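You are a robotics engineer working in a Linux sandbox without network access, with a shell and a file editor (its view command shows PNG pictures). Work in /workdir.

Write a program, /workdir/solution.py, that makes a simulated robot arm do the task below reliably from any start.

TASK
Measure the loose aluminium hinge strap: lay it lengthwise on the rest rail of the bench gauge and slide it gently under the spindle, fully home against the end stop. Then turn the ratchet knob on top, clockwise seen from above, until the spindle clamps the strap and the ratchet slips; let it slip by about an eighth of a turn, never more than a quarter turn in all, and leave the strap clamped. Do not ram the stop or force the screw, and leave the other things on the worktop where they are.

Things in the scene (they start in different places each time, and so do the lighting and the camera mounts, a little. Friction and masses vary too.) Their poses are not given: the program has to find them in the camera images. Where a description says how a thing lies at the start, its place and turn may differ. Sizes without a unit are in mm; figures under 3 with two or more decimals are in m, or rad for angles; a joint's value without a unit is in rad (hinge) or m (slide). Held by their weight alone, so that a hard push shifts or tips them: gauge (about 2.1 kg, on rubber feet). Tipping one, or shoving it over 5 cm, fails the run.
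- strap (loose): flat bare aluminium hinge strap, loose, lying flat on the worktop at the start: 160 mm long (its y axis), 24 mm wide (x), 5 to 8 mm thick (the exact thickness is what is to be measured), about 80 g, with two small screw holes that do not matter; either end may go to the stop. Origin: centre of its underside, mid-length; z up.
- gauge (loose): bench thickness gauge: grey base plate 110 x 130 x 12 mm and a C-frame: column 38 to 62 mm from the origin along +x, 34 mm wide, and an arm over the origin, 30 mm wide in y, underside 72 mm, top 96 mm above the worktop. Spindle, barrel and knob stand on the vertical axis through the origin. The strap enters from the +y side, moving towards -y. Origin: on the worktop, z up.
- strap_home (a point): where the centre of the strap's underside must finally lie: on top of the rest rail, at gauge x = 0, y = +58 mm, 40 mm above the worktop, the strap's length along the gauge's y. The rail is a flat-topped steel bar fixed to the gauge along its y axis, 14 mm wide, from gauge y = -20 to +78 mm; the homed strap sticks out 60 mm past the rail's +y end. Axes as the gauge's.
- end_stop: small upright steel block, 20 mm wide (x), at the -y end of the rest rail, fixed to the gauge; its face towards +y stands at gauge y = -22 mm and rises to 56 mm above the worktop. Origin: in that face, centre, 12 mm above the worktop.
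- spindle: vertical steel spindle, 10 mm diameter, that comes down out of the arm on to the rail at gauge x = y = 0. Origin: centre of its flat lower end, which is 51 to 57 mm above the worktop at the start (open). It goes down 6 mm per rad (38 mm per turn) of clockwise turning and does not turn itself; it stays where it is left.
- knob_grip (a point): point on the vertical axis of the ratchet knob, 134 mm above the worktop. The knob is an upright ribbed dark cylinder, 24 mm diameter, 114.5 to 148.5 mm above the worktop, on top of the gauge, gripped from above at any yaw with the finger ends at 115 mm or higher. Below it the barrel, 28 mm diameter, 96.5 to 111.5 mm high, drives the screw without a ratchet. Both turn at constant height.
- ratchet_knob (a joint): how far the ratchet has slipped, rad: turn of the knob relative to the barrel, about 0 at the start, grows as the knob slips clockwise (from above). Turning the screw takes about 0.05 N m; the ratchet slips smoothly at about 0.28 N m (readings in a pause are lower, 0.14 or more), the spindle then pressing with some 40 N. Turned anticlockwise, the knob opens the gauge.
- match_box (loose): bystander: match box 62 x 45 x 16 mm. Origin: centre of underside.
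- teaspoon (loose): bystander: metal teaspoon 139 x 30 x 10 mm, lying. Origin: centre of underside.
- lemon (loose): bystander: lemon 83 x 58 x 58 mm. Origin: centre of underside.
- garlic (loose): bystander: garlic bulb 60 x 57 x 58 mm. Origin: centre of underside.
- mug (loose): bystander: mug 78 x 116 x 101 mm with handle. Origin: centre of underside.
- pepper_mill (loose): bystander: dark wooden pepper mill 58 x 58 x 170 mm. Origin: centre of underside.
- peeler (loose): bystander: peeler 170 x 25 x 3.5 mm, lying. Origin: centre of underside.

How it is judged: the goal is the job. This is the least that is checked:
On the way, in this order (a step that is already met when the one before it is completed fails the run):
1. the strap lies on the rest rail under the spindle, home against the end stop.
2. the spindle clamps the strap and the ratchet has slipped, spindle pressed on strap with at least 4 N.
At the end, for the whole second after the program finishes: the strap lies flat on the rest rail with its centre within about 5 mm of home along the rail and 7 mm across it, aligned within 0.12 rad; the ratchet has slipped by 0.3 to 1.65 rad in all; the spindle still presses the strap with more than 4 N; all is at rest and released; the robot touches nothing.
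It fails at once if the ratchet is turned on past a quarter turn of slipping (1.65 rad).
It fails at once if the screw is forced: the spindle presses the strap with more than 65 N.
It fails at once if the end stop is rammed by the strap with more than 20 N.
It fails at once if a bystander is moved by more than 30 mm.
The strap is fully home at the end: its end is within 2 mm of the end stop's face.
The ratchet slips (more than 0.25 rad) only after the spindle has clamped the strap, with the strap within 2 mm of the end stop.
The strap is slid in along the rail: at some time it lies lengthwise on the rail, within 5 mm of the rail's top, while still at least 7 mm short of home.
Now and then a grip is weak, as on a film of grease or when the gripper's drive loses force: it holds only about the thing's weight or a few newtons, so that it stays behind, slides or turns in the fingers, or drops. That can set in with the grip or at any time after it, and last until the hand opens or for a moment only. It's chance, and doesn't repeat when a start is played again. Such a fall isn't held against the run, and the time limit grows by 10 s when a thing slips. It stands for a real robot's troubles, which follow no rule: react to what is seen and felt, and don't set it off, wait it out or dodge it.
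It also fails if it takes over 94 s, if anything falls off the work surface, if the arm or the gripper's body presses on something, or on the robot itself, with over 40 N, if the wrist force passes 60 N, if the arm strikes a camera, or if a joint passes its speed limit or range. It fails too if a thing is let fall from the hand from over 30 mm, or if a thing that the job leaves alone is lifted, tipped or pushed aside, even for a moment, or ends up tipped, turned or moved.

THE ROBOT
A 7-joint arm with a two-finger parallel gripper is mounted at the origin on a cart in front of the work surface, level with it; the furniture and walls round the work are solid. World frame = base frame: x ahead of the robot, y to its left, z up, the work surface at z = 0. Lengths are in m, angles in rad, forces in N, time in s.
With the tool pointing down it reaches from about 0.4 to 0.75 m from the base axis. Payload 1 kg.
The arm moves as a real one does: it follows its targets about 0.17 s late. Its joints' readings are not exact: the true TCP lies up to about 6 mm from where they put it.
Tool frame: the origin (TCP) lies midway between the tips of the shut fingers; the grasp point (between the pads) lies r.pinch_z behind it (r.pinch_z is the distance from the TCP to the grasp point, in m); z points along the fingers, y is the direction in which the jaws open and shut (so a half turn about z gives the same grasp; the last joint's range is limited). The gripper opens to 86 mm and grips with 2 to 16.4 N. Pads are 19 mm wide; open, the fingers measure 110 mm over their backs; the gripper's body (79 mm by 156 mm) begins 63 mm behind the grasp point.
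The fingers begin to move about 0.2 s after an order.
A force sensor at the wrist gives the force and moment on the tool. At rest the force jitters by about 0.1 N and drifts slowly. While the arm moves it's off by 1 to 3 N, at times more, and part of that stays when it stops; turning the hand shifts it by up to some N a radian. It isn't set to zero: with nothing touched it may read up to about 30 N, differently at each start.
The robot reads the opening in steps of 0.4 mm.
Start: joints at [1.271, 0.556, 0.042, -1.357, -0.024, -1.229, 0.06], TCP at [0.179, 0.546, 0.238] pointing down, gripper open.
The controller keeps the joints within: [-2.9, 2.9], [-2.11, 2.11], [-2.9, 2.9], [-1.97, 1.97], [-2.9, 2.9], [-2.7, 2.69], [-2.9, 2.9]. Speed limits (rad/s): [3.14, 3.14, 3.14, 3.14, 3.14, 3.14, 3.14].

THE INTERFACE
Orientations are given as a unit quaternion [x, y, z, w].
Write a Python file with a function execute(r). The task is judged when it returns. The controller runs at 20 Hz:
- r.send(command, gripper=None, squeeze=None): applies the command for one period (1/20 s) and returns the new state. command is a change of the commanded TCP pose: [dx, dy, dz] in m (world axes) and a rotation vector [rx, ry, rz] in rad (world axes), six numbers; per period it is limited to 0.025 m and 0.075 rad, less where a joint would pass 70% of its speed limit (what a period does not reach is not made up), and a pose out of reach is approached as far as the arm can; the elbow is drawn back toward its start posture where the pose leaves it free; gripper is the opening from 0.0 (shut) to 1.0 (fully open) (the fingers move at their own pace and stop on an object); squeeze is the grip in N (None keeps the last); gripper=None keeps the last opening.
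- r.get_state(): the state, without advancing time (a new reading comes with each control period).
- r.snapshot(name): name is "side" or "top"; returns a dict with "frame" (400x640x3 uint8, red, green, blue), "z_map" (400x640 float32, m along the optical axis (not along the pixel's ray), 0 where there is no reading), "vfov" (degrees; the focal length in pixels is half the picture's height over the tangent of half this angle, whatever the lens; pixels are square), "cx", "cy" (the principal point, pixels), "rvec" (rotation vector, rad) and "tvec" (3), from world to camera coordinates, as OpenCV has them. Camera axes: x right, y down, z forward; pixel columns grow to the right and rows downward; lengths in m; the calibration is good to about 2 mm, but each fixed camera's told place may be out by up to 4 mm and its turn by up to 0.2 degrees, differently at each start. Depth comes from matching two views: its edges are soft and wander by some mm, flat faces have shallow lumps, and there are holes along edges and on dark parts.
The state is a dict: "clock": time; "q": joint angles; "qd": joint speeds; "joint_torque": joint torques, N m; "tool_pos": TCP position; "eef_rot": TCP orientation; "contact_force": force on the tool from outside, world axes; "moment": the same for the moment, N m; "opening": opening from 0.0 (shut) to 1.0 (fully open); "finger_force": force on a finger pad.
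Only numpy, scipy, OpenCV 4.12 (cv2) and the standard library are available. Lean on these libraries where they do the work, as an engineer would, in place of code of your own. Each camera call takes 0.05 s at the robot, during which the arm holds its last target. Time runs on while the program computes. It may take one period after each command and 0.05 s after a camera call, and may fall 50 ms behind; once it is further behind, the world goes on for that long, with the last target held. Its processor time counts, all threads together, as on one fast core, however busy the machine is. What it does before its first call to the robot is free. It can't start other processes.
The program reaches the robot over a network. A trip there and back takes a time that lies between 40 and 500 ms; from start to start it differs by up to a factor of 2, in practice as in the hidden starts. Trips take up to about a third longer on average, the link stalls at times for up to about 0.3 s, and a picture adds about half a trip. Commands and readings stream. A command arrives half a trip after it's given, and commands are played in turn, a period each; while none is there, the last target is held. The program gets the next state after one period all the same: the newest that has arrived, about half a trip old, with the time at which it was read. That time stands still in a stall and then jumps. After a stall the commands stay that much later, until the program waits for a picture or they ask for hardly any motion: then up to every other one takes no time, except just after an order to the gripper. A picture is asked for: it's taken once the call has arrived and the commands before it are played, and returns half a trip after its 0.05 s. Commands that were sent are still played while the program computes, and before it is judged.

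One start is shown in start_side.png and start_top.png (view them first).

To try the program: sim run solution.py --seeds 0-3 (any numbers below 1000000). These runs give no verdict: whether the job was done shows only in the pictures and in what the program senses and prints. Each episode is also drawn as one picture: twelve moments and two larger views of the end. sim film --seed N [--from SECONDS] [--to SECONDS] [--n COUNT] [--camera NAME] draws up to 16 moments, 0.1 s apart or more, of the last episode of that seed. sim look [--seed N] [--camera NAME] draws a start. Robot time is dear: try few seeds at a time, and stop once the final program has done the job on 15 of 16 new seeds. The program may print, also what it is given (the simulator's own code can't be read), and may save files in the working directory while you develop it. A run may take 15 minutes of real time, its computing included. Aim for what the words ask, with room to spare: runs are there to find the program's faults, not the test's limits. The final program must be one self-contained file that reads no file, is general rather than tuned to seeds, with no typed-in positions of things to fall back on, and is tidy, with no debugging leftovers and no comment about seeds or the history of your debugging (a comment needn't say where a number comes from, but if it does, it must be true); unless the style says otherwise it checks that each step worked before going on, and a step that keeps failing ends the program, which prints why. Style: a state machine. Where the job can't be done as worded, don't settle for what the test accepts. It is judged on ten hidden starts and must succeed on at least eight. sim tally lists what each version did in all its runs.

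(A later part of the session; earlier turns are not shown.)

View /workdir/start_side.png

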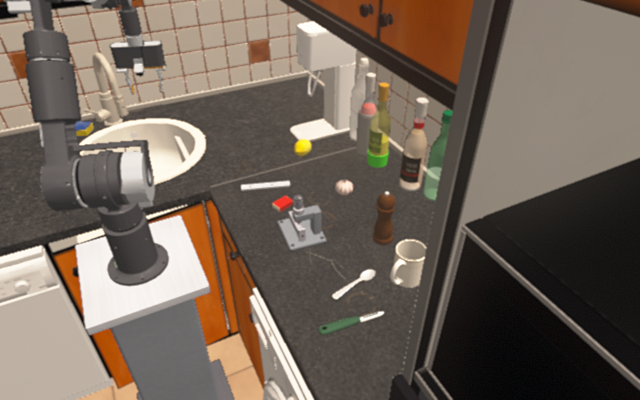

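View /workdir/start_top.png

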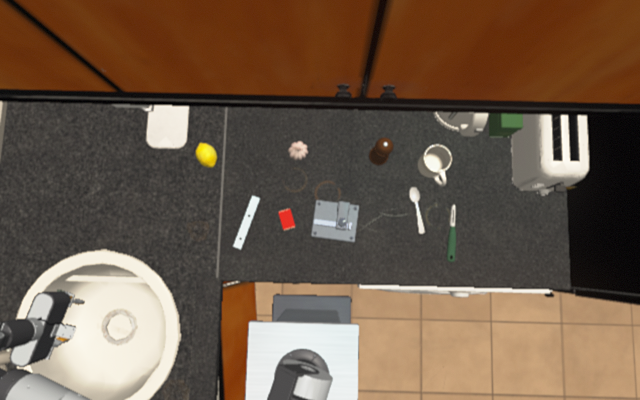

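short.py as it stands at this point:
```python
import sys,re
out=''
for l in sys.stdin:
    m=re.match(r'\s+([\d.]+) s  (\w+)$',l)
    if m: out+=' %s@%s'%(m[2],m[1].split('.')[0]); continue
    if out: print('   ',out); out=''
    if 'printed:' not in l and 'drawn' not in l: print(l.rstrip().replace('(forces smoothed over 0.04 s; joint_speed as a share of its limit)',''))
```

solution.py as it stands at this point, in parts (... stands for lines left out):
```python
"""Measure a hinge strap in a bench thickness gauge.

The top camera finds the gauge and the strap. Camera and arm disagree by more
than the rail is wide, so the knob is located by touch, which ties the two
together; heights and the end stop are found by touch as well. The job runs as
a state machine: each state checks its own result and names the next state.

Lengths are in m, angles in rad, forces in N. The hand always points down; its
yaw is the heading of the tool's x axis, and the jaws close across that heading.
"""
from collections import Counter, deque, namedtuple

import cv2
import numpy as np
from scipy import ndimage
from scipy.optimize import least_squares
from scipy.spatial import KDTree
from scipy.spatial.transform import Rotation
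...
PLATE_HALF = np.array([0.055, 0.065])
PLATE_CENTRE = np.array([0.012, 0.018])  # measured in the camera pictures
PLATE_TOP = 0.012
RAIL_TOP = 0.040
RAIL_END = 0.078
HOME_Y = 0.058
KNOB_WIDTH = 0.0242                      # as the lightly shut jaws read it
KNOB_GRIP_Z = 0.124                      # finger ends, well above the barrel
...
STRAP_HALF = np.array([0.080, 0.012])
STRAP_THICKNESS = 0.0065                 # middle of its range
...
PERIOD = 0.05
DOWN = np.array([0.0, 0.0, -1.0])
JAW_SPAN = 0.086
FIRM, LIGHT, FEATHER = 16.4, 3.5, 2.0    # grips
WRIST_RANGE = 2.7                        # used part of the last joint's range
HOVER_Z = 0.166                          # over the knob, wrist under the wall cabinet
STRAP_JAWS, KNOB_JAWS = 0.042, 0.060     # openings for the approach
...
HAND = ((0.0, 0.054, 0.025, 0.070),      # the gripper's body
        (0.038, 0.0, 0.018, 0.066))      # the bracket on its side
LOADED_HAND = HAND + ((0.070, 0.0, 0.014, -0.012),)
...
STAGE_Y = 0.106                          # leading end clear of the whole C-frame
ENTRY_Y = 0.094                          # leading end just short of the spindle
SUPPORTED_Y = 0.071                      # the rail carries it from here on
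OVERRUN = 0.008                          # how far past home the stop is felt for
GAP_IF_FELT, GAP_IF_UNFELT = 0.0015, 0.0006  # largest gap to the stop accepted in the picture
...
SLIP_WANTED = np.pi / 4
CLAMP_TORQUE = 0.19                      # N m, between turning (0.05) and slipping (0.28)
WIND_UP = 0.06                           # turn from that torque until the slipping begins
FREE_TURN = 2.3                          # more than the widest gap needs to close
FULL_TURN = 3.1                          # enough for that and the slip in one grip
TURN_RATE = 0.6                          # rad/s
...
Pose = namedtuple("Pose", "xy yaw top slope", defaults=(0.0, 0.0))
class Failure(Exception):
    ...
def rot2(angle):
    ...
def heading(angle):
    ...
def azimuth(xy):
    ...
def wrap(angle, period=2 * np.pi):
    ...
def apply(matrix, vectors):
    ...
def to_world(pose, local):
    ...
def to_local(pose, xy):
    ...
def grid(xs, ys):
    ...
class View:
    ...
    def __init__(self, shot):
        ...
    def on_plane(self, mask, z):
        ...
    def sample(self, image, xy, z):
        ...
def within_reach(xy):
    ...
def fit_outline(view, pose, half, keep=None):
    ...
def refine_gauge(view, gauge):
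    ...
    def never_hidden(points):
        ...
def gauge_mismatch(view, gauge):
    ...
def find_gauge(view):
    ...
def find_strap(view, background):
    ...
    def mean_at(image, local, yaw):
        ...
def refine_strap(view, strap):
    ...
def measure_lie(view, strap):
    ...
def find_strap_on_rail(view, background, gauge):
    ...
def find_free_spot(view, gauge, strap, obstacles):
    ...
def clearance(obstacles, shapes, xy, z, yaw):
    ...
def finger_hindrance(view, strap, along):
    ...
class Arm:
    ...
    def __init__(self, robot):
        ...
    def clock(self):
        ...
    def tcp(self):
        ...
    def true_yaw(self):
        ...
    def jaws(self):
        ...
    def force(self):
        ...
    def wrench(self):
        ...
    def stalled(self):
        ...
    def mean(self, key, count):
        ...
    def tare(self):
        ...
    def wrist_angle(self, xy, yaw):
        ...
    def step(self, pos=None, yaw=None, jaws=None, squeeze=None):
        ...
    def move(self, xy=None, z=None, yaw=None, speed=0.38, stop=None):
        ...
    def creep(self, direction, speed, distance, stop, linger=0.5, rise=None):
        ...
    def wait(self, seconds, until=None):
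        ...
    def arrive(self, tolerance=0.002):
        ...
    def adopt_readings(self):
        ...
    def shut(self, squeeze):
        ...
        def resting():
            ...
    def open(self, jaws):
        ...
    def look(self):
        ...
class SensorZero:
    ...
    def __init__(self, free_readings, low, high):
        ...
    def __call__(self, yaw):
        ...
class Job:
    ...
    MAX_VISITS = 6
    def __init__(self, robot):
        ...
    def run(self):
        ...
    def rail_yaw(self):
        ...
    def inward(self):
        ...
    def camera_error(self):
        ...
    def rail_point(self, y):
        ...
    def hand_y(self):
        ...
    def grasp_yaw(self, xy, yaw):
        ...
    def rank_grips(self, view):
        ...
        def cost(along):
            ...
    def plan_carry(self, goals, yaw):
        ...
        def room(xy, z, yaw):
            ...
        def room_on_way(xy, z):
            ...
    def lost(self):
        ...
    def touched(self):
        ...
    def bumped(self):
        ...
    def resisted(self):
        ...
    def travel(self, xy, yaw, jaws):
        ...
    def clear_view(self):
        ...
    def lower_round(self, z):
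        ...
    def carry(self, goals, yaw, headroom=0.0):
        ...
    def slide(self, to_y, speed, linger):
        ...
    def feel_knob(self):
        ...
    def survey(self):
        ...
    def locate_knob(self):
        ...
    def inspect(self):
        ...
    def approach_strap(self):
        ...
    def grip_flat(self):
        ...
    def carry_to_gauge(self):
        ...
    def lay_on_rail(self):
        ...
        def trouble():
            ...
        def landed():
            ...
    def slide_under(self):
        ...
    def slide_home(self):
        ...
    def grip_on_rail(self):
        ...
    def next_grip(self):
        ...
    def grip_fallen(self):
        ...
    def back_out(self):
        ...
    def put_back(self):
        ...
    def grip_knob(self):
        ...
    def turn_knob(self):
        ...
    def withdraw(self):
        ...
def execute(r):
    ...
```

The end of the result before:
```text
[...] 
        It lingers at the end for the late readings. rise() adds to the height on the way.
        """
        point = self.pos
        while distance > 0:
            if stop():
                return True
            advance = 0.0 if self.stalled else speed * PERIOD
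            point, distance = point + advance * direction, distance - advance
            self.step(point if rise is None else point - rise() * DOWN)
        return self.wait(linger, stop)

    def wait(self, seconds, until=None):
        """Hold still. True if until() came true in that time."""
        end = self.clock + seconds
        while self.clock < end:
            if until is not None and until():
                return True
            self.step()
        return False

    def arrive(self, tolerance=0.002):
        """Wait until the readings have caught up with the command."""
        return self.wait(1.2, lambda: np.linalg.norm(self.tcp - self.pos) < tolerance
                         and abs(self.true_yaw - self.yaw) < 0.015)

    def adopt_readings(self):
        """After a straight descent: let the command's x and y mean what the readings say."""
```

```bash
cd /workdir; python3 - <<'E'
s=open('solution.py').read()
a='''Camera and arm disagree by more
than the rail is wide, so the knob is located by touch, which ties the two
together; heights and the end stop are found by touch as well. The job runs as
a state machine: each state checks its own result and names the next state.'''
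assert a in s
s=s.replace(a,'''Camera and arm can disagree by
enough to miss the rail, so the knob is located by touch, which ties the two
together; heights and the end stop are found by touch as well. The job runs as
a state machine: each state checks its own result and names the next state.''')
open('solution.py','w').write(s)
E
sed -n '460,900p' solution.py; sim run solution.py --seeds 1001-1008 | tee final_a.txt | python3 short.py
```

```text
        """After a straight descent: let the command's x and y mean what the readings say."""
        self.pos = np.r_[self.mean("tool_pos", 5)[:2], self.pos[2]]

    def shut(self, squeeze):
        """Shut the jaws until they rest on something, or on each other; returns the opening."""
        before = self.jaws

        def resting():
            openings = [state["opening"] for state in list(self.recent)[-3:]]
            return self.jaws < before - 0.002 and np.ptp(openings) * JAW_SPAN < 0.0009

        self.step(jaws=0.0, squeeze=squeeze)
        self.wait(2.0, resting)
        return self.jaws

    def open(self, jaws):
        self.step(jaws=jaws)
        if not self.wait(2.0, lambda: self.jaws > jaws - 0.004):
            raise Failure("the gripper does not open")

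    def look(self):
        view = View(self.robot.snapshot("top"))
        self.step()
        return view


class SensorZero:
    """The wrist sensor's reading with the hand free, as a function of the hand's yaw.

    It swings by several times the ratchet's torque as the hand turns, but repeatably.
    """

    def __init__(self, free_readings, low, high):
        readings = np.array(free_readings)
        readings = readings[(readings[:, 0] > low - 0.2) & (readings[:, 0] < high + 0.2)]
        bins = np.rint(readings[:, 0] / 0.05)
        table = np.array([np.median(readings[bins == b], axis=0) for b in np.unique(bins)])
        self.curves = [np.polynomial.Polynomial.fit(table[:, 0], table[:, column], degree)
                       for column, degree in ((1, 4), (2, 4), (3, 4), (4, 7))]

    def __call__(self, yaw):
        return np.array([curve(yaw) for curve in self.curves])


# -------------------------------------------------------------- state machine

class Job:
    """The states are methods; each returns the next one, or None at the end."""

    MAX_VISITS = 6

    def __init__(self, robot):
        self.arm = Arm(robot)
        self.gauge = None          # its pose as the arm knows it
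        self.gauge_seen = None     # its pose as the camera sees it
        self.strap = None          # as the camera last saw it
        self.grips = [0.0]         # places along it still to be tried, from its centre
        self.off_centre = 0.0      # of the hand from the held strap's centre, along the tool's x
        self.free_spot = None      # where the strap can be set down
        self.background = None     # grey picture without strap and arm
        self.obstacles = None      # points of all that stands on the worktop, as seen
        self.worktop_z = 0.0       # height at which the finger ends touch the worktop
        self.grip_height = 0.0     # of the finger ends over the held strap's underside
        self.grip_y = HOME_Y       # where along the rail the hand is when the strap is home
        self.stop_felt = False     # in the last slide
        self.sensor_zero = None    # over the yaws at which the knob is turned
        self.slip = 0.0            # of the ratchet so far

    def run(self):
        state, visits = self.survey, Counter()
        try:
            while state is not None:
                visits[state.__name__] += 1
                if visits[state.__name__] > self.MAX_VISITS:
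                    raise Failure(f"step '{state.__name__}' keeps failing")
                print(f"{self.arm.clock:5.1f} s  {state.__name__}")
                state = state()
        except Failure as failure:
            print(f"Stopped: {failure}.")
        else:
            print(f"Done: the strap is clamped and the ratchet slipped by {self.slip:.2f} rad.")

    # ---- geometry

    @property
    def rail_yaw(self):
        """Jaws across the rail, the hand's bracket turned away from the knob."""
        return self.gauge.yaw - np.pi / 2

    @property
    def inward(self):
        return np.r_[heading(self.rail_yaw), 0.0]

    @property
    def camera_error(self):
        """Add this to a place the camera sees to get the place for the arm."""
        return self.gauge.xy - self.gauge_seen.xy

    def rail_point(self, y):
        return to_world(self.gauge, [0.0, y])

    def hand_y(self):
        return to_local(self.gauge, self.arm.pos[:2])[1]

    def grasp_yaw(self, xy, yaw):
        """Of the two yaws that grasp a strap, the reachable one nearer to the rail's."""
        options = [y for y in yaw + np.pi * np.arange(-3, 3) if abs(self.arm.wrist_angle(xy, y)) < WRIST_RANGE]
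        return min(options, key=lambda y: abs(y - self.rail_yaw))

    def rank_grips(self, view):
        """Places along a fallen strap, best first: room for fingers and hand, and near its centre."""
        def cost(along):
            xy = to_world(self.strap, [along, 0.0])
            z = max(self.strap.top + self.strap.slope * along - 0.014, 0.0)
            return (max(0.005 - clearance(self.obstacles, HAND, xy, z, self.strap.yaw), 0.0)
                    + finger_hindrance(view, self.strap, along) + 0.04 * abs(along))

        return sorted(0.015 * np.arange(-4, 5), key=cost)[:3]

    def plan_carry(self, goals, yaw):
        """The first of the goals, and the lowest height, that leave room round the bystanders."""
        arm = self.arm
        lowest, wanted = RAIL_TOP + 0.016, 0.015
        in_gauge = np.abs(to_local(self.gauge_seen, self.obstacles[:, :2]) - PLATE_CENTRE) < PLATE_HALF + 0.01
        bystanders = self.obstacles[~in_gauge.all(axis=1)]

        def room(xy, z, yaw):
            return min(clearance(bystanders, LOADED_HAND, xy - self.camera_error, z, yaw), wanted)

        def room_on_way(xy, z):
            return min(room(arm.pos[:2] + s * (xy - arm.pos[:2]), z, arm.yaw + s * (yaw - arm.yaw))
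                       for s in np.linspace(0.05, 1, 20))

        heights = (lowest, 0.085, HOVER_Z) if self.hand_y() > STAGE_Y - 0.02 else (HOVER_Z,)
        xy, z = max(((xy, z) for z in heights for xy in goals),
                    key=lambda plan: room_on_way(*plan) + room(plan[0], lowest, yaw))
        if room_on_way(xy, z) < 0.0:
            raise Failure("there is no clear way to carry the strap")
        return xy, self.worktop_z + z

    # ---- what is felt

    def lost(self):
        return abs(self.arm.jaws - 2 * STRAP_HALF[1]) > 0.004

    def touched(self):
        return self.arm.state["finger_force"] > 0.05 or self.arm.force[2] > 2.5

    def bumped(self):
        return np.linalg.norm(self.arm.force) > 7.0

    def resisted(self):
        """More force against the slide than the rail's friction explains."""
        force = self.arm.force
        return -force @ self.inward > 2.5 + 0.4 * max(force[2], 0.0)

    # ---- motions

    def travel(self, xy, yaw, jaws):
        """Take the empty hand to a place, above everything."""
        self.arm.step(jaws=jaws)
        if self.arm.pos[2] < HOVER_Z - 0.001:
            self.arm.move(z=HOVER_Z)
        self.arm.move(xy, HOVER_Z, yaw)
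        self.arm.arrive(0.015)

    def clear_view(self):
        """Swing the arm out of the camera's way, past the hand's present place and the gauge."""
        aside = max(azimuth(self.arm.pos), azimuth(self.rail_point(STAGE_Y))) + 0.55
        self.travel(0.5 * heading(min(aside, 1.25)), self.gauge.yaw, STRAP_JAWS)

    def lower_round(self, z):
        """Lower the open hand round something. If it strikes anything it rises again: False."""
        arm = self.arm
        arm.tare()
        if arm.pos[2] > z + 0.05:
            arm.move(z=z + 0.025, speed=0.25, stop=self.bumped)
        if arm.move(z=z, speed=0.06, stop=self.bumped):
            arm.wait(1.2, lambda: self.bumped() or arm.tcp[2] < z + 0.002)
        if self.bumped():
            print("The hand met something on its way down.")
            arm.move(z=HOVER_Z)
            return False
        return True

    def carry(self, goals, yaw, headroom=0.0):
        """Carry the strap to one of the goals. False if it was lost on the way."""
        xy, z = self.plan_carry(goals, yaw)
        return (self.arm.move(z=z + headroom, speed=0.15, stop=self.lost)
                and self.arm.move(xy, yaw=yaw, speed=0.25, stop=self.lost))

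    def slide(self, to_y, speed, linger):
        """Slide the strap along the rail, easing off as the rail presses back. True if stopped."""
        arm = self.arm
        return arm.creep(self.inward, speed, self.hand_y() - to_y, lambda: self.lost() or self.resisted(),
                         linger, rise=lambda: np.clip(0.00012 * (arm.force[2] - 1.0), 0.0, 0.001))

    def feel_knob(self):
        """Pinch the knob to find its centre along the jaws. Returns the correction, inf on a miss."""
        arm = self.arm
        arm.tare()
        excess = arm.shut(FEATHER) - KNOB_WIDTH
        # With one finger touching, the knob lies half the excess towards that finger.
        across = heading(arm.yaw + np.pi / 2)
        side = np.sign(arm.force[:2] @ across)
        correction = (arm.tcp[:2] - self.gauge.xy) @ across + side * max(excess, 0.0) / 2
        arm.open(KNOB_JAWS)
        if not -0.004 < excess < 0.030:
            return np.inf
        self.gauge = self.gauge._replace(xy=self.gauge.xy + correction * across)
        return abs(correction)

    # ---- states: finding things

    def survey(self):
        if self.gauge is not None:
            self.clear_view()
        view = self.arm.look()
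        gauge, strap = find_gauge(view), find_strap(view, view.worktop_grey)
        strap = strap and refine_strap(view, strap)
        if gauge is None or strap is None:
            print(f"The {'gauge' if gauge is None else 'strap'} is not to be seen.")
            return self.survey
        self.gauge = self.gauge_seen = gauge
        self.strap = strap
        on_strap = np.all(np.abs(to_local(strap, view.points[..., :2])) < STRAP_HALF + 0.008, axis=-1)
        self.background = np.where(on_strap, view.worktop_grey, view.grey).astype(np.float32)
        standing = view.in_reach & (view.height > 0.025) & (view.height < 0.2)
        self.obstacles = view.points[ndimage.binary_opening(standing, np.ones((3, 3)))]
        self.free_spot = find_free_spot(view, gauge, strap, self.obstacles)
        return self.locate_knob

    def locate_knob(self):
        """Pinch the knob along and across the rail, which places the gauge for the arm."""
        arm = self.arm
        self.travel(self.gauge.xy, self.gauge.yaw, KNOB_JAWS)
        if not self.lower_round(KNOB_GRIP_Z + 0.003):
            return self.survey
        arm.adopt_readings()
        along = self.feel_knob()
        arm.move(self.gauge.xy, yaw=self.rail_yaw)
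        arm.arrive(0.003)
        across = self.feel_knob()
        if np.isinf(along) and np.isinf(across):
            print("The knob is not where the camera saw it.")
            return self.survey
        # After a large correction across, the first pinch had met the pads' edges only.
        return self.approach_strap if np.isfinite(along) and across < 0.009 else self.locate_knob

    def inspect(self):
        """See where the strap is, after it was let go of or lost."""
        self.arm.open(STRAP_JAWS)
        self.clear_view()
        view = self.arm.look()
        gauge = refine_gauge(view, self.gauge_seen)
        if gauge is not None and np.linalg.norm(gauge.xy - self.gauge_seen.xy) > 0.001:
            self.gauge, self.gauge_seen = Pose(gauge.xy + self.camera_error, gauge.yaw), gauge

        strap = find_strap_on_rail(view, self.background, self.gauge_seen)
        if strap is not None:
            self.strap = strap
            x, y = to_local(self.gauge_seen, strap.xy)
            skew = wrap(strap.yaw - self.rail_yaw, np.pi)
            print(f"On the rail: {1e3 * (y - HOME_Y):.1f} mm from the stop, "
                  f"{1e3 * x:.1f} mm off its middle, {skew:.3f} rad askew.")
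            home = y - HOME_Y < (GAP_IF_FELT if self.stop_felt else GAP_IF_UNFELT)
            return self.grip_knob if home and abs(x) < 0.004 and abs(skew) < 0.06 else self.grip_on_rail

        self.stop_felt = False
        strap = find_strap(view, self.background)
        if strap is None:
            print("The strap is not to be seen.")
            return self.inspect
        lie = measure_lie(view, strap)
        if lie.top > STRAP_THICKNESS + 0.005 or abs(lie.slope) > 0.09:
            strap = lie
        self.strap = refine_strap(view, strap) or strap
        self.grips = self.rank_grips(view)
        return self.approach_strap

    # ---- states: the strap

    def approach_strap(self):
        strap, along = self.strap, self.grips[0]
        xy = to_world(strap, [along, 0.0]) + self.camera_error
        yaw = self.grasp_yaw(xy, strap.yaw)
        self.off_centre = along * np.cos(yaw - strap.yaw)
        self.travel(xy, yaw, STRAP_JAWS)
        flat = strap.slope == 0.0 and along == 0.0
        if not self.lower_round(self.worktop_z + strap.top + strap.slope * along + (0.002 if flat else 0.008)):
            return self.next_grip
        return self.grip_flat if flat else self.grip_fallen

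    def grip_flat(self):
        """Grip the strap at its centre, with the finger ends on the worktop."""
        arm = self.arm
        arm.tare()
        if not arm.creep(DOWN, 0.005, arm.pos[2] - self.worktop_z + 0.008, self.touched):
            print("The worktop is not felt beside the strap.")
            return self.inspect
        touch_z = arm.tcp[2]
        arm.adopt_readings()
        arm.step(np.r_[arm.pos[:2], touch_z + 0.001])
        arm.shut(FIRM)
        if self.lost():
            return self.inspect
        self.worktop_z, self.grip_height, self.grip_y = touch_z, max(arm.tcp[2] - touch_z, 0.0), HOME_Y
        return self.carry_to_gauge

    def carry_to_gauge(self):
        goals = [to_world(self.gauge, [x, STAGE_Y]) for x in (0.0, -0.03, -0.06)]
        return self.lay_on_rail if self.carry(goals, self.rail_yaw) else self.inspect

    def lay_on_rail(self):
        """Bring the leading end up to the spindle and lower the strap on to the rail.

        It stops as the rail is felt, and at the rail's height at the latest: the grip
        is still beyond the rail's end, so pressing on would tip the leading end up.
        """
        arm = self.arm
        level = self.worktop_z + RAIL_TOP + self.grip_height

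        def trouble():
            return self.lost() or self.bumped()

        def landed():
            return self.lost() or arm.force[2] > 0.9

        arm.tare()
        if not (arm.move(z=level + 0.014, speed=0.15, stop=trouble)
                and arm.move(self.rail_point(ENTRY_Y), level + 0.007, speed=0.08, stop=trouble)):
            return self.back_out
        arm.arrive()
        arm.wait(0.15)
        arm.tare()
        if not arm.creep(DOWN, 0.006, arm.pos[2] - level - 0.002, landed, linger=0.0):
            arm.creep(DOWN, 0.002, arm.pos[2] - level + 0.0004, landed)
        if self.lost():
            return self.inspect
        arm.step(np.r_[arm.pos[:2], max(arm.tcp[2], level) + 0.0003])
        return self.slide_under

    def slide_under(self):
        """Slide the strap under the spindle, until the rail can carry it."""
        return self.back_out if self.slide(SUPPORTED_Y, 0.012, linger=0.2) else self.slide_home

    def slide_home(self):
        """Bear on the rail and slide to the stop, in a grip that gives before the stop is rammed."""
        arm = self.arm
        arm.step(arm.pos + 0.001 * DOWN, jaws=0.0, squeeze=LIGHT)
        self.stop_felt = self.slide(self.grip_y - OVERRUN, 0.006, linger=0.5) and not self.lost()
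        if self.stop_felt:
            arm.step(np.r_[arm.tcp[:2], arm.pos[2]])
        return self.inspect

    # ---- states: putting things right

    def grip_on_rail(self):
        """Take hold of a strap that lies on the rail, but short of home or askew."""
        behind = 0.012
        y = to_local(self.gauge_seen, self.strap.xy)[1]
        self.travel(self.rail_point(y + behind), self.rail_yaw, STRAP_JAWS)
        if not self.lower_round(self.worktop_z + RAIL_TOP - 0.003):
            return self.inspect
        self.arm.wait(0.3)
        self.arm.tare()
        self.arm.shut(LIGHT)
        self.grip_y = HOME_Y + behind
        return self.inspect if self.lost() else self.slide_home

    def next_grip(self):
        """Something is in the fingers' way here: try another place on the strap."""
        self.grips = self.grips[1:]
        return self.approach_strap if self.grips else self.inspect

    def grip_fallen(self):
        """Grip a strap that lies on or against something, and draw it out from under the C-frame."""
        arm, strap = self.arm, self.strap
        top = self.worktop_z + strap.top + strap.slope * self.grips[0]
        arm.tare()
        if arm.creep(DOWN, 0.007, arm.pos[2] - top + STRAP_THICKNESS + 0.006, self.touched):
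            if arm.tcp[2] > top - 0.003:
                return self.next_grip
            arm.step(np.r_[arm.pos[:2], arm.tcp[2] + 0.0015])
            arm.wait(0.8, lambda: arm.state["finger_force"] < 0.5)
        arm.shut(FIRM)
        if self.lost():
            return self.inspect
        spine = to_local(self.gauge_seen, to_world(strap, np.outer(np.linspace(-1, 1, 17), [STRAP_HALF[0], 0.0])))
        under_frame = spine[(spine[:, 0] > -0.035) & (spine[:, 0] < 0.08), 1]
        way_out = STAGE_Y - STRAP_HALF[0] - under_frame.min(initial=np.inf)
        if way_out > 0:
            arm.move(arm.pos[:2] - way_out * self.inward[:2], arm.pos[2] + 0.003, speed=0.05, stop=self.lost)
        return self.put_back

    def back_out(self):
        """The strap is not as it should be in the hand: take it out of the gauge."""
        arm = self.arm
        if self.hand_y() < STAGE_Y and not self.lost():
            arm.move(self.rail_point(STAGE_Y + 0.005), arm.pos[2] + 0.002, speed=0.05, stop=self.lost)
        return self.inspect if self.lost() else self.put_back

    def put_back(self):
        """Set the strap down on the free spot; in a light grip it levels itself."""
        arm = self.arm
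        yaw = self.grasp_yaw(self.free_spot.xy, self.free_spot.yaw)
        xy = self.free_spot.xy + self.camera_error + self.off_centre * heading(yaw)
        if self.carry([xy], yaw, headroom=0.035):
            arm.move(z=self.worktop_z + 0.045, speed=0.15, stop=self.lost)
            arm.step(jaws=0.0, squeeze=LIGHT)
            arm.tare()
            arm.move(z=self.worktop_z + 0.006, speed=0.04, stop=lambda: self.lost() or self.bumped())
            arm.wait(0.6, self.bumped)
        return self.inspect

    # ---- states: the knob

    def grip_knob(self):
        """Grip the knob. Winding the empty hand back to here has shown the sensor's zero."""
        arm = self.arm
        yaw = min(self.rail_yaw + FULL_TURN, arm.wrist_angle(self.gauge.xy, 0.0) + WRIST_RANGE)
        if arm.pos[2] > HOVER_Z - 0.001:
            self.travel(self.gauge.xy, yaw, KNOB_JAWS)
            if not self.lower_round(self.worktop_z + KNOB_GRIP_Z):
                return self.inspect
        else:
            arm.move(self.gauge.xy, self.worktop_z + KNOB_GRIP_Z, yaw)
        arm.arrive()
        self.sensor_zero = SensorZero(arm.free_readings, self.rail_yaw, yaw)
        if abs(arm.shut(FIRM) - KNOB_WIDTH) > 0.003:
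            print("The jaws did not shut on the knob.")
            arm.open(KNOB_JAWS)
            return self.grip_knob
        return self.turn_knob

    def turn_knob(self):
        """Turn clockwise until the ratchet has slipped enough, or a new grip is needed.

        Only the turn made against the ratchet's full torque counts as slip: with
        less, either the screw is still closing or the fingers slide on the knob.
        """
seed 1001: ran (44.16 s, 0.19 s of it while the program computed)
  peaks : {'wrist_N': 11.17, 'joint_speed': 0.53}
     survey@0 locate_knob@0 approach_strap@10 grip_flat@14 carry_to_gauge@17 lay_on_rail@18 slide_under@22 slide_home@24 inspect@28
    On the rail: -0.6 mm from the stop, -0.3 mm off its middle, 0.004 rad askew.
     grip_knob@31 turn_knob@35 withdraw@41
    Done: the strap is clamped and the ratchet slipped by 0.78 rad.
seed 1002: ran (44.27 s, 0.37 s of it while the program computed)
  peaks : {'wrist_N': 14.4, 'joint_speed': 0.54}
     survey@0 locate_knob@0 approach_strap@10 grip_flat@14 carry_to_gauge@17 lay_on_rail@19 slide_under@22 slide_home@25 inspect@28
    On the rail: -0.6 mm from the stop, -1.0 mm off its middle, 0.001 rad askew.
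     grip_knob@32 turn_knob@36 withdraw@41
    Done: the strap is clamped and the ratchet slipped by 0.76 rad.
seed 1003: ran (41.83 s, 0.33 s of it while the program computed)
  peaks : {'wrist_N': 8.02, 'joint_speed': 0.54}
     survey@0 locate_knob@0 approach_strap@9 grip_flat@13 carry_to_gauge@15 lay_on_rail@17 slide_under@21 slide_home@23 inspect@27
    On the rail: -0.6 mm from the stop, -1.2 mm off its middle, 0.003 rad askew.
     grip_knob@30 turn_knob@34 withdraw@39
    Done: the strap is clamped and the ratchet slipped by 0.78 rad.
seed 1004: ran (43.39 s, 0.28 s of it while the program computed)
  peaks : {'wrist_N': 8.32, 'joint_speed': 0.55}
     survey@0 locate_knob@0 approach_strap@9 grip_flat@13 carry_to_gauge@16 lay_on_rail@18 slide_under@21 slide_home@23 inspect@27
    On the rail: 0.1 mm from the stop, 0.2 mm off its middle, 0.013 rad askew.
     grip_knob@30 turn_knob@35 withdraw@40
    Done: the strap is clamped and the ratchet slipped by 0.77 rad.
seed 1005: ran (44.11 s, 0.2 s of it while the program computed)
  peaks : {'wrist_N': 7.88, 'joint_speed': 0.54}
     survey@0 locate_knob@0 approach_strap@9 grip_flat@13 carry_to_gauge@16 lay_on_rail@19 slide_under@23 slide_home@25 inspect@27
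    On the rail: -0.2 mm from the stop, -1.3 mm off its middle, 0.009 rad askew.
     grip_knob@31 turn_knob@36 withdraw@41
    Done: the strap is clamped and the ratchet slipped by 0.76 rad.
seed 1006: ran (43.12 s, 0.16 s of it while the program computed)
  peaks : {'wrist_N': 11.91, 'joint_speed': 0.54}
     survey@0 locate_knob@0 approach_strap@9 grip_flat@13 carry_to_gauge@16 lay_on_rail@19 slide_under@22 slide_home@24 inspect@27
    On the rail: 0.0 mm from the stop, -0.1 mm off its middle, 0.016 rad askew.
     grip_knob@31 turn_knob@35 withdraw@40
    Done: the strap is clamped and the ratchet slipped by 0.78 rad.
seed 1007: ran (44.49 s, 0.16 s of it while the program computed)
  peaks : {'wrist_N': 11.69, 'joint_speed': 0.54}
     survey@0 locate_knob@0 approach_strap@9 grip_flat@14 carry_to_gauge@17 lay_on_rail@19 slide_under@23 slide_home@25 inspect@28
    On the rail: 0.5 mm from the stop, -0.9 mm off its middle, 0.005 rad askew.
     grip_knob@32 turn_knob@36 withdraw@41
    Done: the strap is clamped and the ratchet slipped by 0.78 rad.
seed 1008: ran (44.5 s, 0.69 s of it while the program computed)
  peaks : {'wrist_N': 13.12, 'joint_speed': 0.56}
     survey@0 locate_knob@0 approach_strap@10 grip_flat@14 carry_to_gauge@17 lay_on_rail@18 slide_under@22 slide_home@24 inspect@28
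    On the rail: -0.3 mm from the stop, 0.2 mm off its middle, 0.014 rad askew.
     grip_knob@32 turn_knob@36 withdraw@41
    Done: the strap is clamped and the ratchet slipped by 0.78 rad.
8 run
```

```bash
cd /workdir; sim run solution.py --seeds 1009-1016 | tee final_b.txt | python3 short.py
for s in $(seq 1001 1016); do sim look --seed $s --camera top; done > looks2.txt
python3 - <<'E'
import cv2,numpy as np,re
films={int(m[0]):m[1] for m in re.findall(r'seed (\d+) drawn, picture: (\S+)',open('final_a.txt').read()+open('final_b.txt').read())}
looks=[l.split()[-1] for l in open('looks2.txt') if 'picture' in l]
ims=[];sides=[]
for s,l in zip(range(1001,1017),looks):
    f=cv2.imread(films[s]); end=f[675:,:600]; a=cv2.imread(l)
    if s==1001: print(f.shape,a.shape)
    sides.append(cv2.putText(cv2.resize(f[675+170:675+370,600+200:600+440],None,fx=2,fy=2,interpolation=cv2.INTER_CUBIC),str(s),(5,25),0,.8,(0,255,255),2))
    # register the start picture on the end picture, then overlay: start in red, end in cyan
    g0,g1=[cv2.cvtColor(x,6) for x in (a,end)]; sift=cv2.SIFT_create(); k0,d0=sift.detectAndCompute(g0,None); k1,d1=sift.detectAndCompute(g1,None)
    m=[p for p,q in cv2.BFMatcher().knnMatch(d0,d1,2) if p.distance<.8*q.distance]
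    M,_=cv2.estimateAffinePartial2D(np.float32([k0[p.queryIdx].pt for p in m]),np.float32([k1[p.trainIdx].pt for p in m]),ransacReprojThreshold=1.5)
    w=cv2.warpAffine(a.max(2),M,(600,450)); e=end.max(2); e=np.clip(e*(np.median(w[150:290,150:450])/np.median(e[150:290,150:450])),0,255).astype('u1')
    ims.append(cv2.putText(cv2.resize(np.dstack([e,e,w])[120:330,110:490],None,fx=1.26,fy=1.26),str(s),(5,25),0,.7,(0,255,255),2))
T=lambda x:np.vstack([np.hstack(x[i:i+4]) for i in range(0,16,4)])
cv2.imwrite('m.png',T(ims)); cv2.imwrite('m2.png',T(sides))
E
sim tally
```

View /workdir/m.png

View /workdir/m2.png

```text
seed 1009: ran (44.3 s, 0.3 s of it while the program computed)
  peaks : {'wrist_N': 9.19, 'joint_speed': 0.54}
     survey@0 locate_knob@0 approach_strap@9 grip_flat@13 carry_to_gauge@15 lay_on_rail@17 slide_under@21 slide_home@23 inspect@27
    On the rail: -0.0 mm from the stop, -1.1 mm off its middle, 0.007 rad askew.
     grip_knob@31 turn_knob@35 withdraw@41
    Done: the strap is clamped and the ratchet slipped by 0.77 rad.
seed 1010: ran (44.31 s, 0.27 s of it while the program computed)
  peaks : {'wrist_N': 7.14, 'joint_speed': 0.54}
     survey@0 locate_knob@0 approach_strap@9 grip_flat@13 carry_to_gauge@15 lay_on_rail@18 slide_under@22 slide_home@24 inspect@27
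    On the rail: 0.0 mm from the stop, -0.7 mm off its middle, 0.004 rad askew.
     grip_knob@30 turn_knob@35 withdraw@41
    Done: the strap is clamped and the ratchet slipped by 0.75 rad.
seed 1011: ran (43.92 s, 0.24 s of it while the program computed)
  peaks : {'wrist_N': 10.26, 'joint_speed': 0.55}
     survey@0 locate_knob@0 approach_strap@9 grip_flat@14 carry_to_gauge@17 lay_on_rail@19 slide_under@23 slide_home@25 inspect@28
    On the rail: 0.1 mm from the stop, -0.0 mm off its middle, 0.005 rad askew.
     grip_knob@32 turn_knob@36 withdraw@41
    Done: the strap is clamped and the ratchet slipped by 0.78 rad.
seed 1012: ran (43.45 s, 0.27 s of it while the program computed)
  peaks : {'wrist_N': 10.35, 'joint_speed': 0.53}
     survey@0 locate_knob@0 approach_strap@9 grip_flat@13 carry_to_gauge@16 lay_on_rail@18 slide_under@21 slide_home@24 inspect@27
    On the rail: -0.8 mm from the stop, 0.9 mm off its middle, 0.007 rad askew.
     grip_knob@31 turn_knob@36 withdraw@40
    Done: the strap is clamped and the ratchet slipped by 0.77 rad.
seed 1013: ran (41.68 s, 0.06 s of it while the program computed)
  peaks : {'wrist_N': 8.11, 'joint_speed': 0.54}
     survey@0 locate_knob@0 approach_strap@8 grip_flat@13 carry_to_gauge@15 lay_on_rail@17 slide_under@21 slide_home@23 inspect@26
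    On the rail: 0.3 mm from the stop, -0.1 mm off its middle, 0.011 rad askew.
     grip_knob@30 turn_knob@34 withdraw@38
    Done: the strap is clamped and the ratchet slipped by 0.78 rad.
seed 1014: ran (43.08 s, 0.06 s of it while the program computed)
  peaks : {'wrist_N': 9.36, 'joint_speed': 0.54}
     survey@0 locate_knob@0 approach_strap@9 grip_flat@13 carry_to_gauge@16 lay_on_rail@18 slide_under@21 slide_home@23 inspect@27
    On the rail: -0.7 mm from the stop, -0.7 mm off its middle, 0.007 rad askew.
     grip_knob@31 turn_knob@35 withdraw@40
    Done: the strap is clamped and the ratchet slipped by 0.78 rad.
seed 1015: ran (44.21 s, 0.06 s of it while the program computed)
  peaks : {'wrist_N': 11.31, 'joint_speed': 0.54}
     survey@0 locate_knob@0 approach_strap@10 grip_flat@14 carry_to_gauge@16 lay_on_rail@18 slide_under@22 slide_home@24 inspect@28
    On the rail: -0.6 mm from the stop, -1.4 mm off its middle, 0.000 rad askew.
     grip_knob@31 turn_knob@35 withdraw@41
    Done: the strap is clamped and the ratchet slipped by 0.78 rad.
seed 1016: ran (44.67 s, 0.19 s of it while the program computed)
  peaks : {'wrist_N': 14.33, 'joint_speed': 0.54}
     survey@0 locate_knob@0 approach_strap@9 grip_flat@14 carry_to_gauge@17 lay_on_rail@20 slide_under@23 slide_home@26 inspect@28
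    On the rail: -0.7 mm from the stop, -1.1 mm off its middle, -0.014 rad askew.
     grip_knob@32 turn_knob@37 withdraw@41
    Done: the strap is clamped and the ratchet slipped by 0.78 rad.
8 run
(1125, 1200, 3) (400, 640, 3)
version 1, probe0.py: 6 runs, on seeds 0-5; peak wrist force 0 N, highest fall 0 mm, largest shift of a thing to be left alone 1 mm
version 2, e1.py: 1 runs, on seeds 3; peak wrist force 25 N, highest fall 0 mm, largest shift of a thing to be left alone 1 mm
version 3, dev.py: 2 runs, on seeds 0,3; peak wrist force 22 N, highest fall 4 mm, largest shift of a thing to be left alone 1 mm
version 4, dev.py: 4 runs, on seeds 0,12-13,38; peak wrist force 14 N, highest fall 0 mm, largest shift of a thing to be left alone 1 mm
version 5, dev.py: 6 runs, on seeds 10,12,24,27,29,38; peak wrist force 16 N, highest fall 1 mm, largest shift of a thing to be left alone 1 mm
version 6, devf.py: 5 runs, on seeds 0,3,12-13,38; peak wrist force 13 N, highest fall 11 mm, largest shift of a thing to be left alone 32 mm
version 7, devf.py: 5 runs, on seeds 2,4,10,13,29; peak wrist force 17 N, highest fall 33 mm, largest shift of a thing to be left alone 1 mm
version 8, devf.py: 3 runs, on seeds 1,3,5; peak wrist force 12 N, highest fall 42 mm, largest shift of a thing to be left alone 1 mm
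version 9, solution.py as it stands: 16 runs, on seeds 1001-1016; peak wrist force 14 N, highest fall 0 mm, largest shift of a thing to be left alone 1 mm
```

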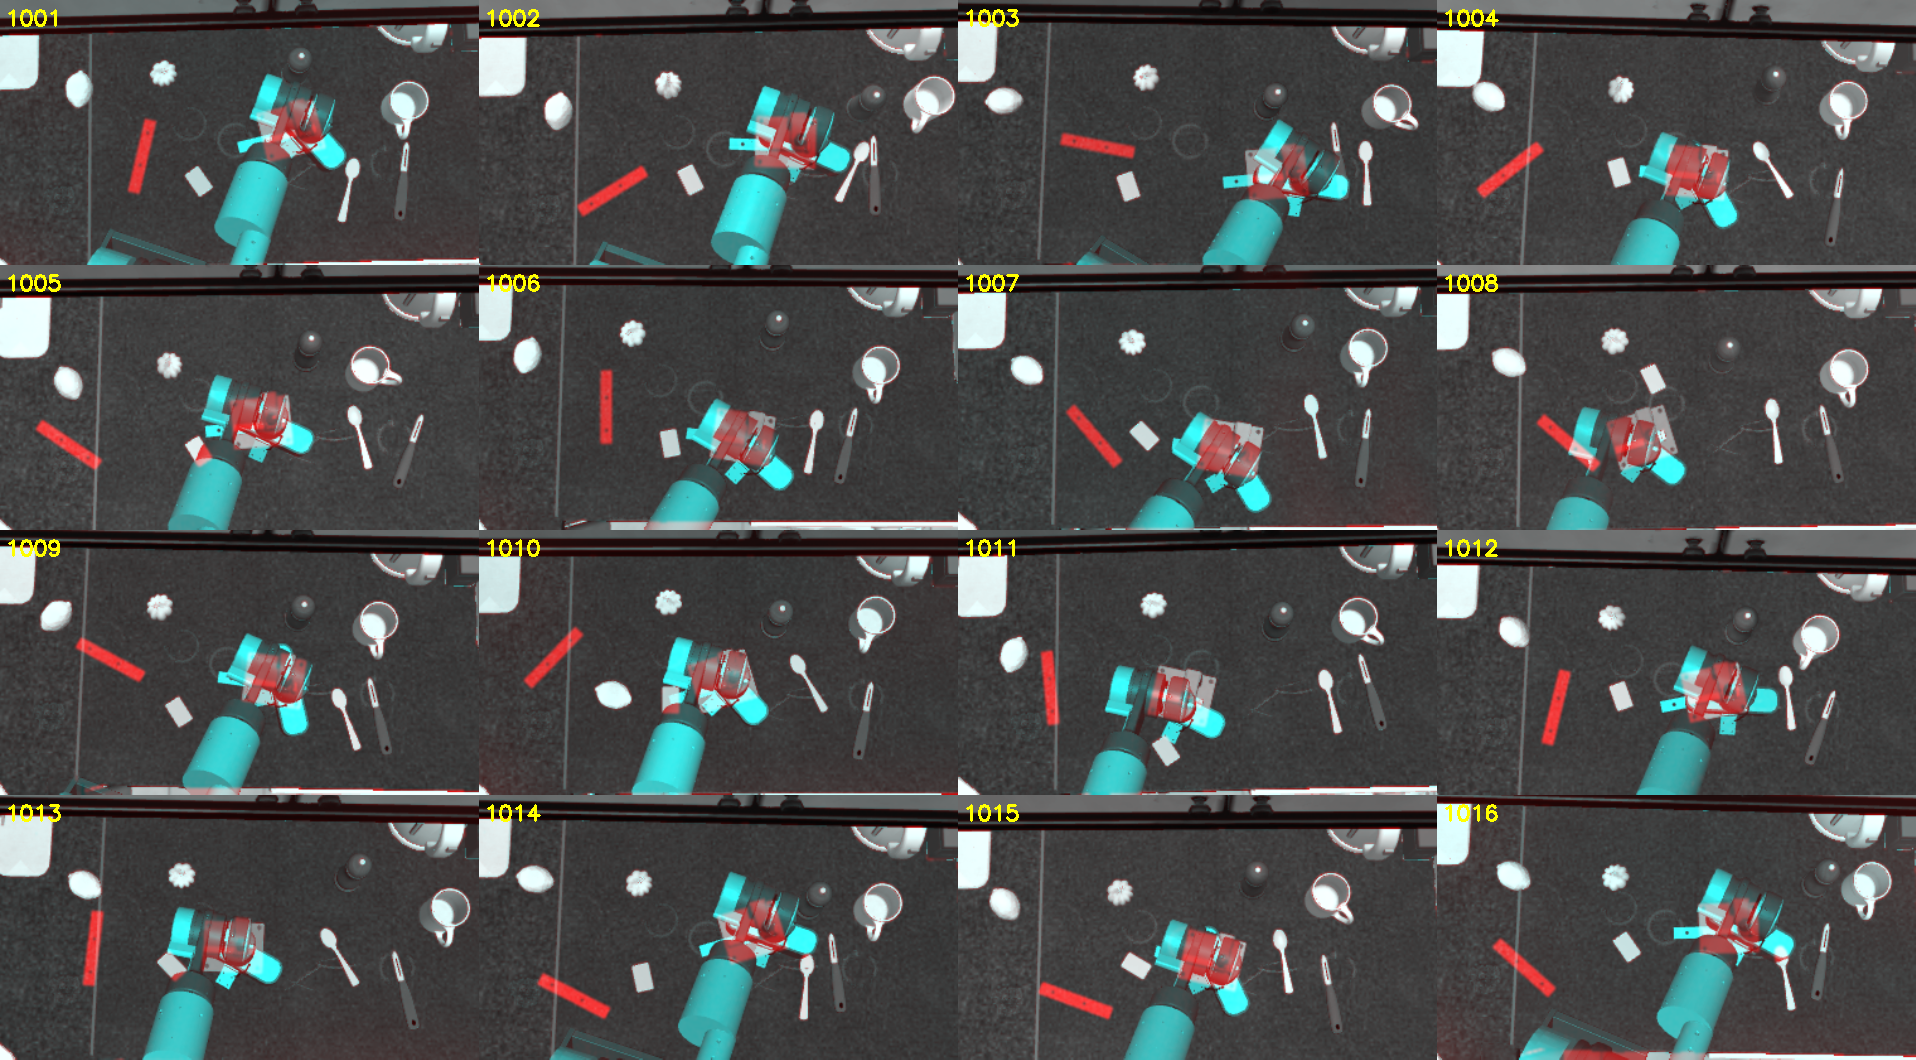

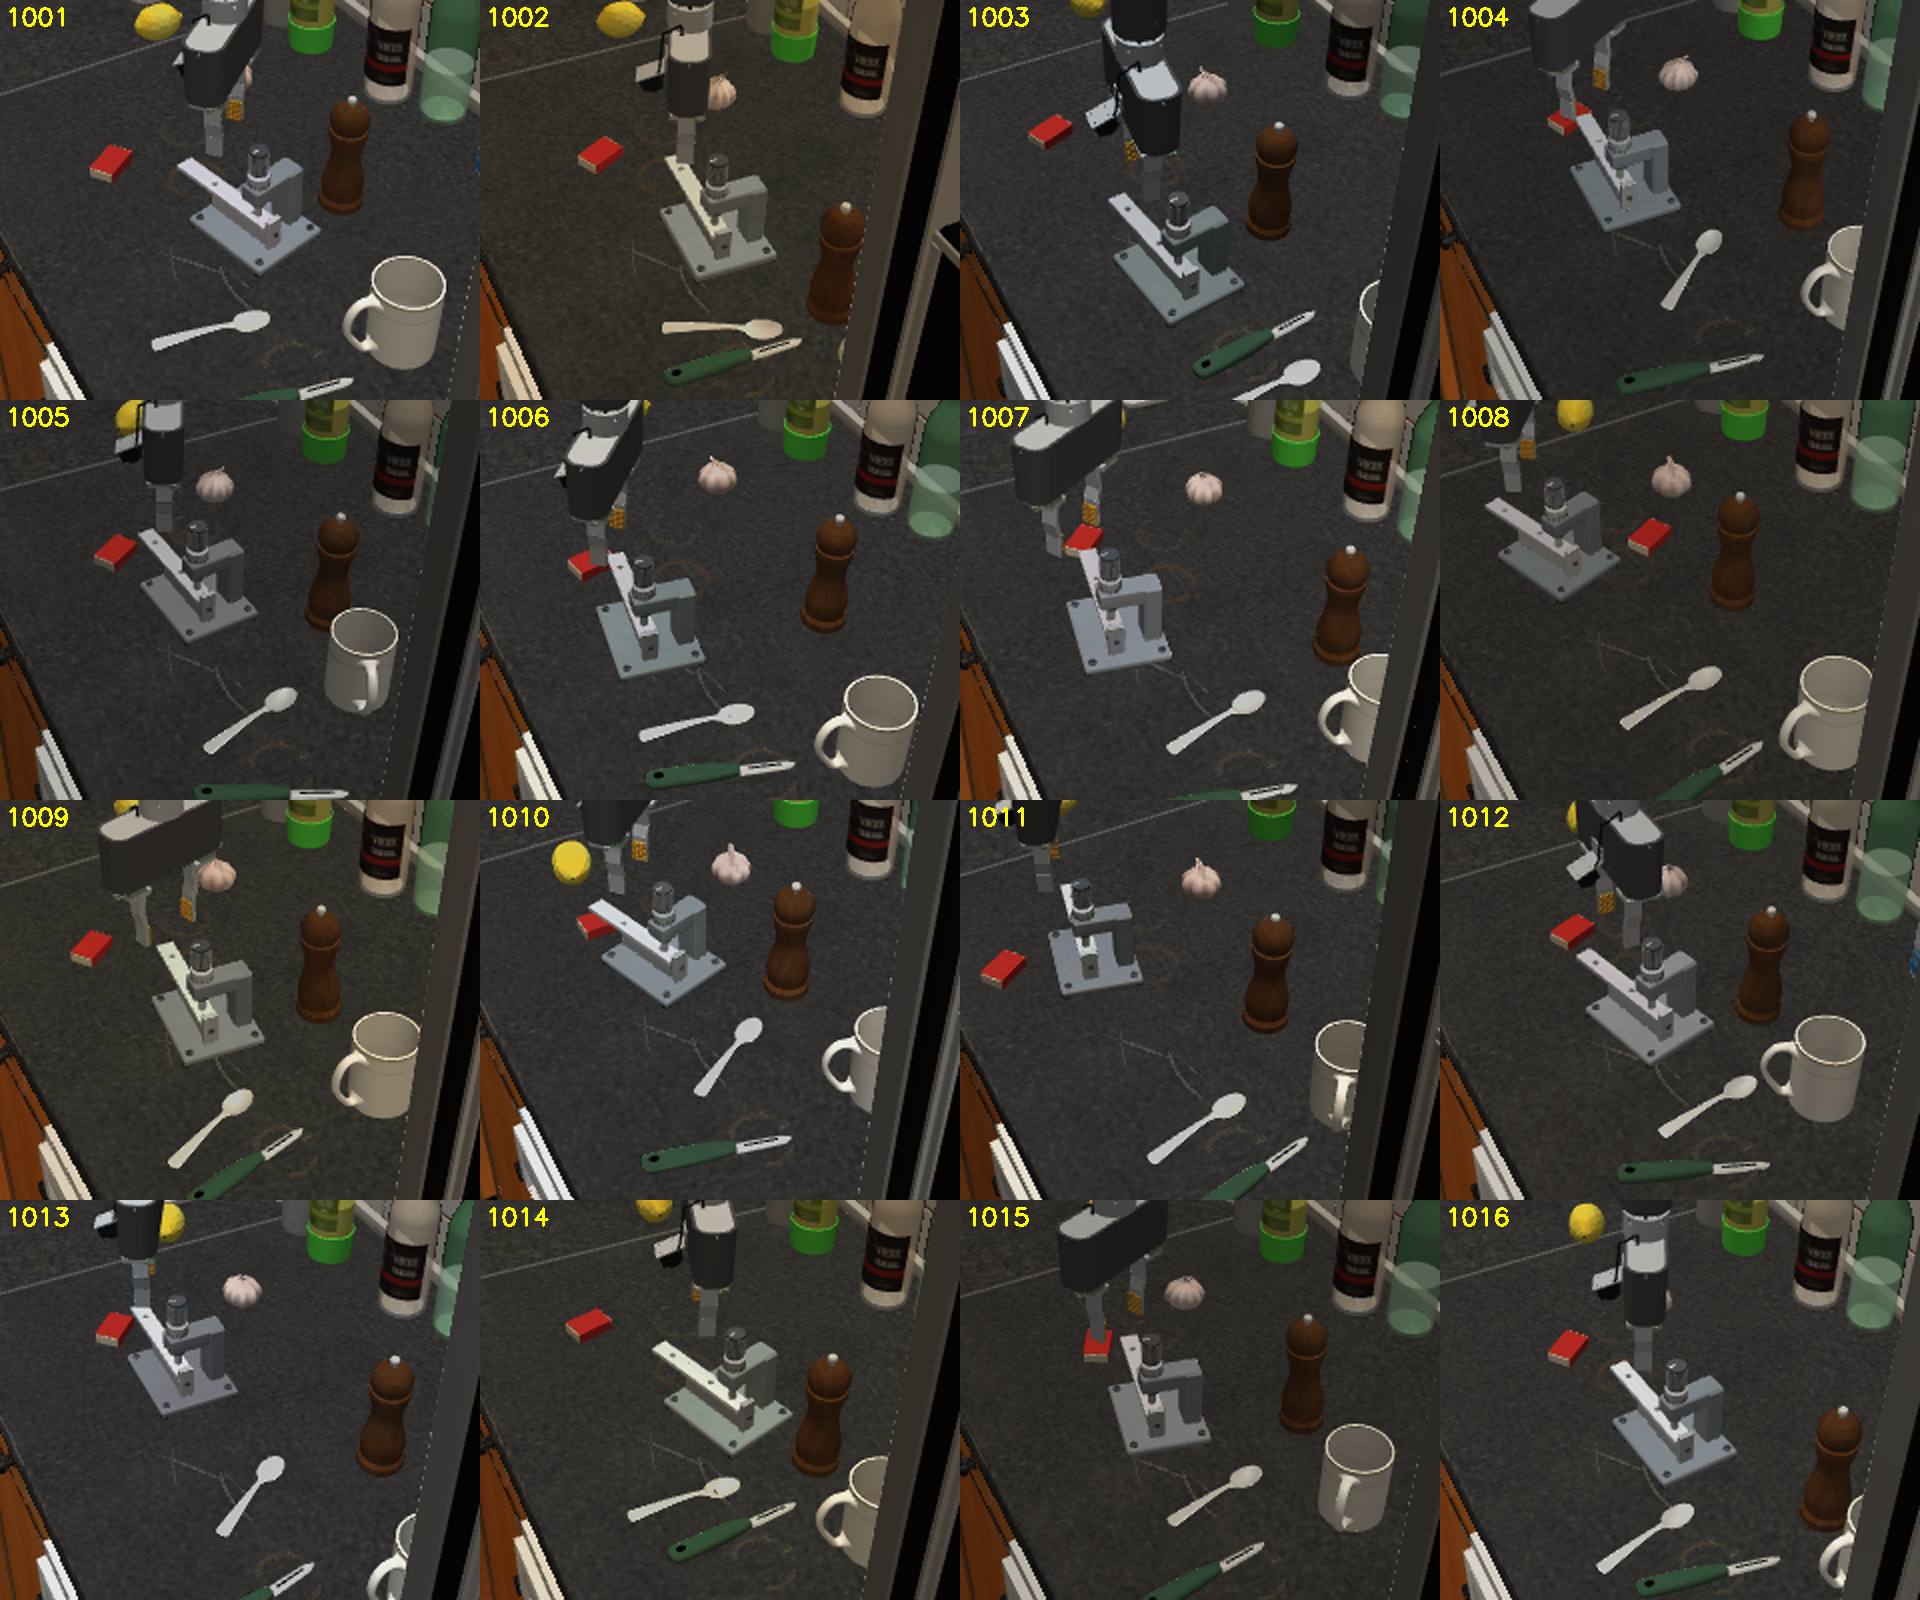

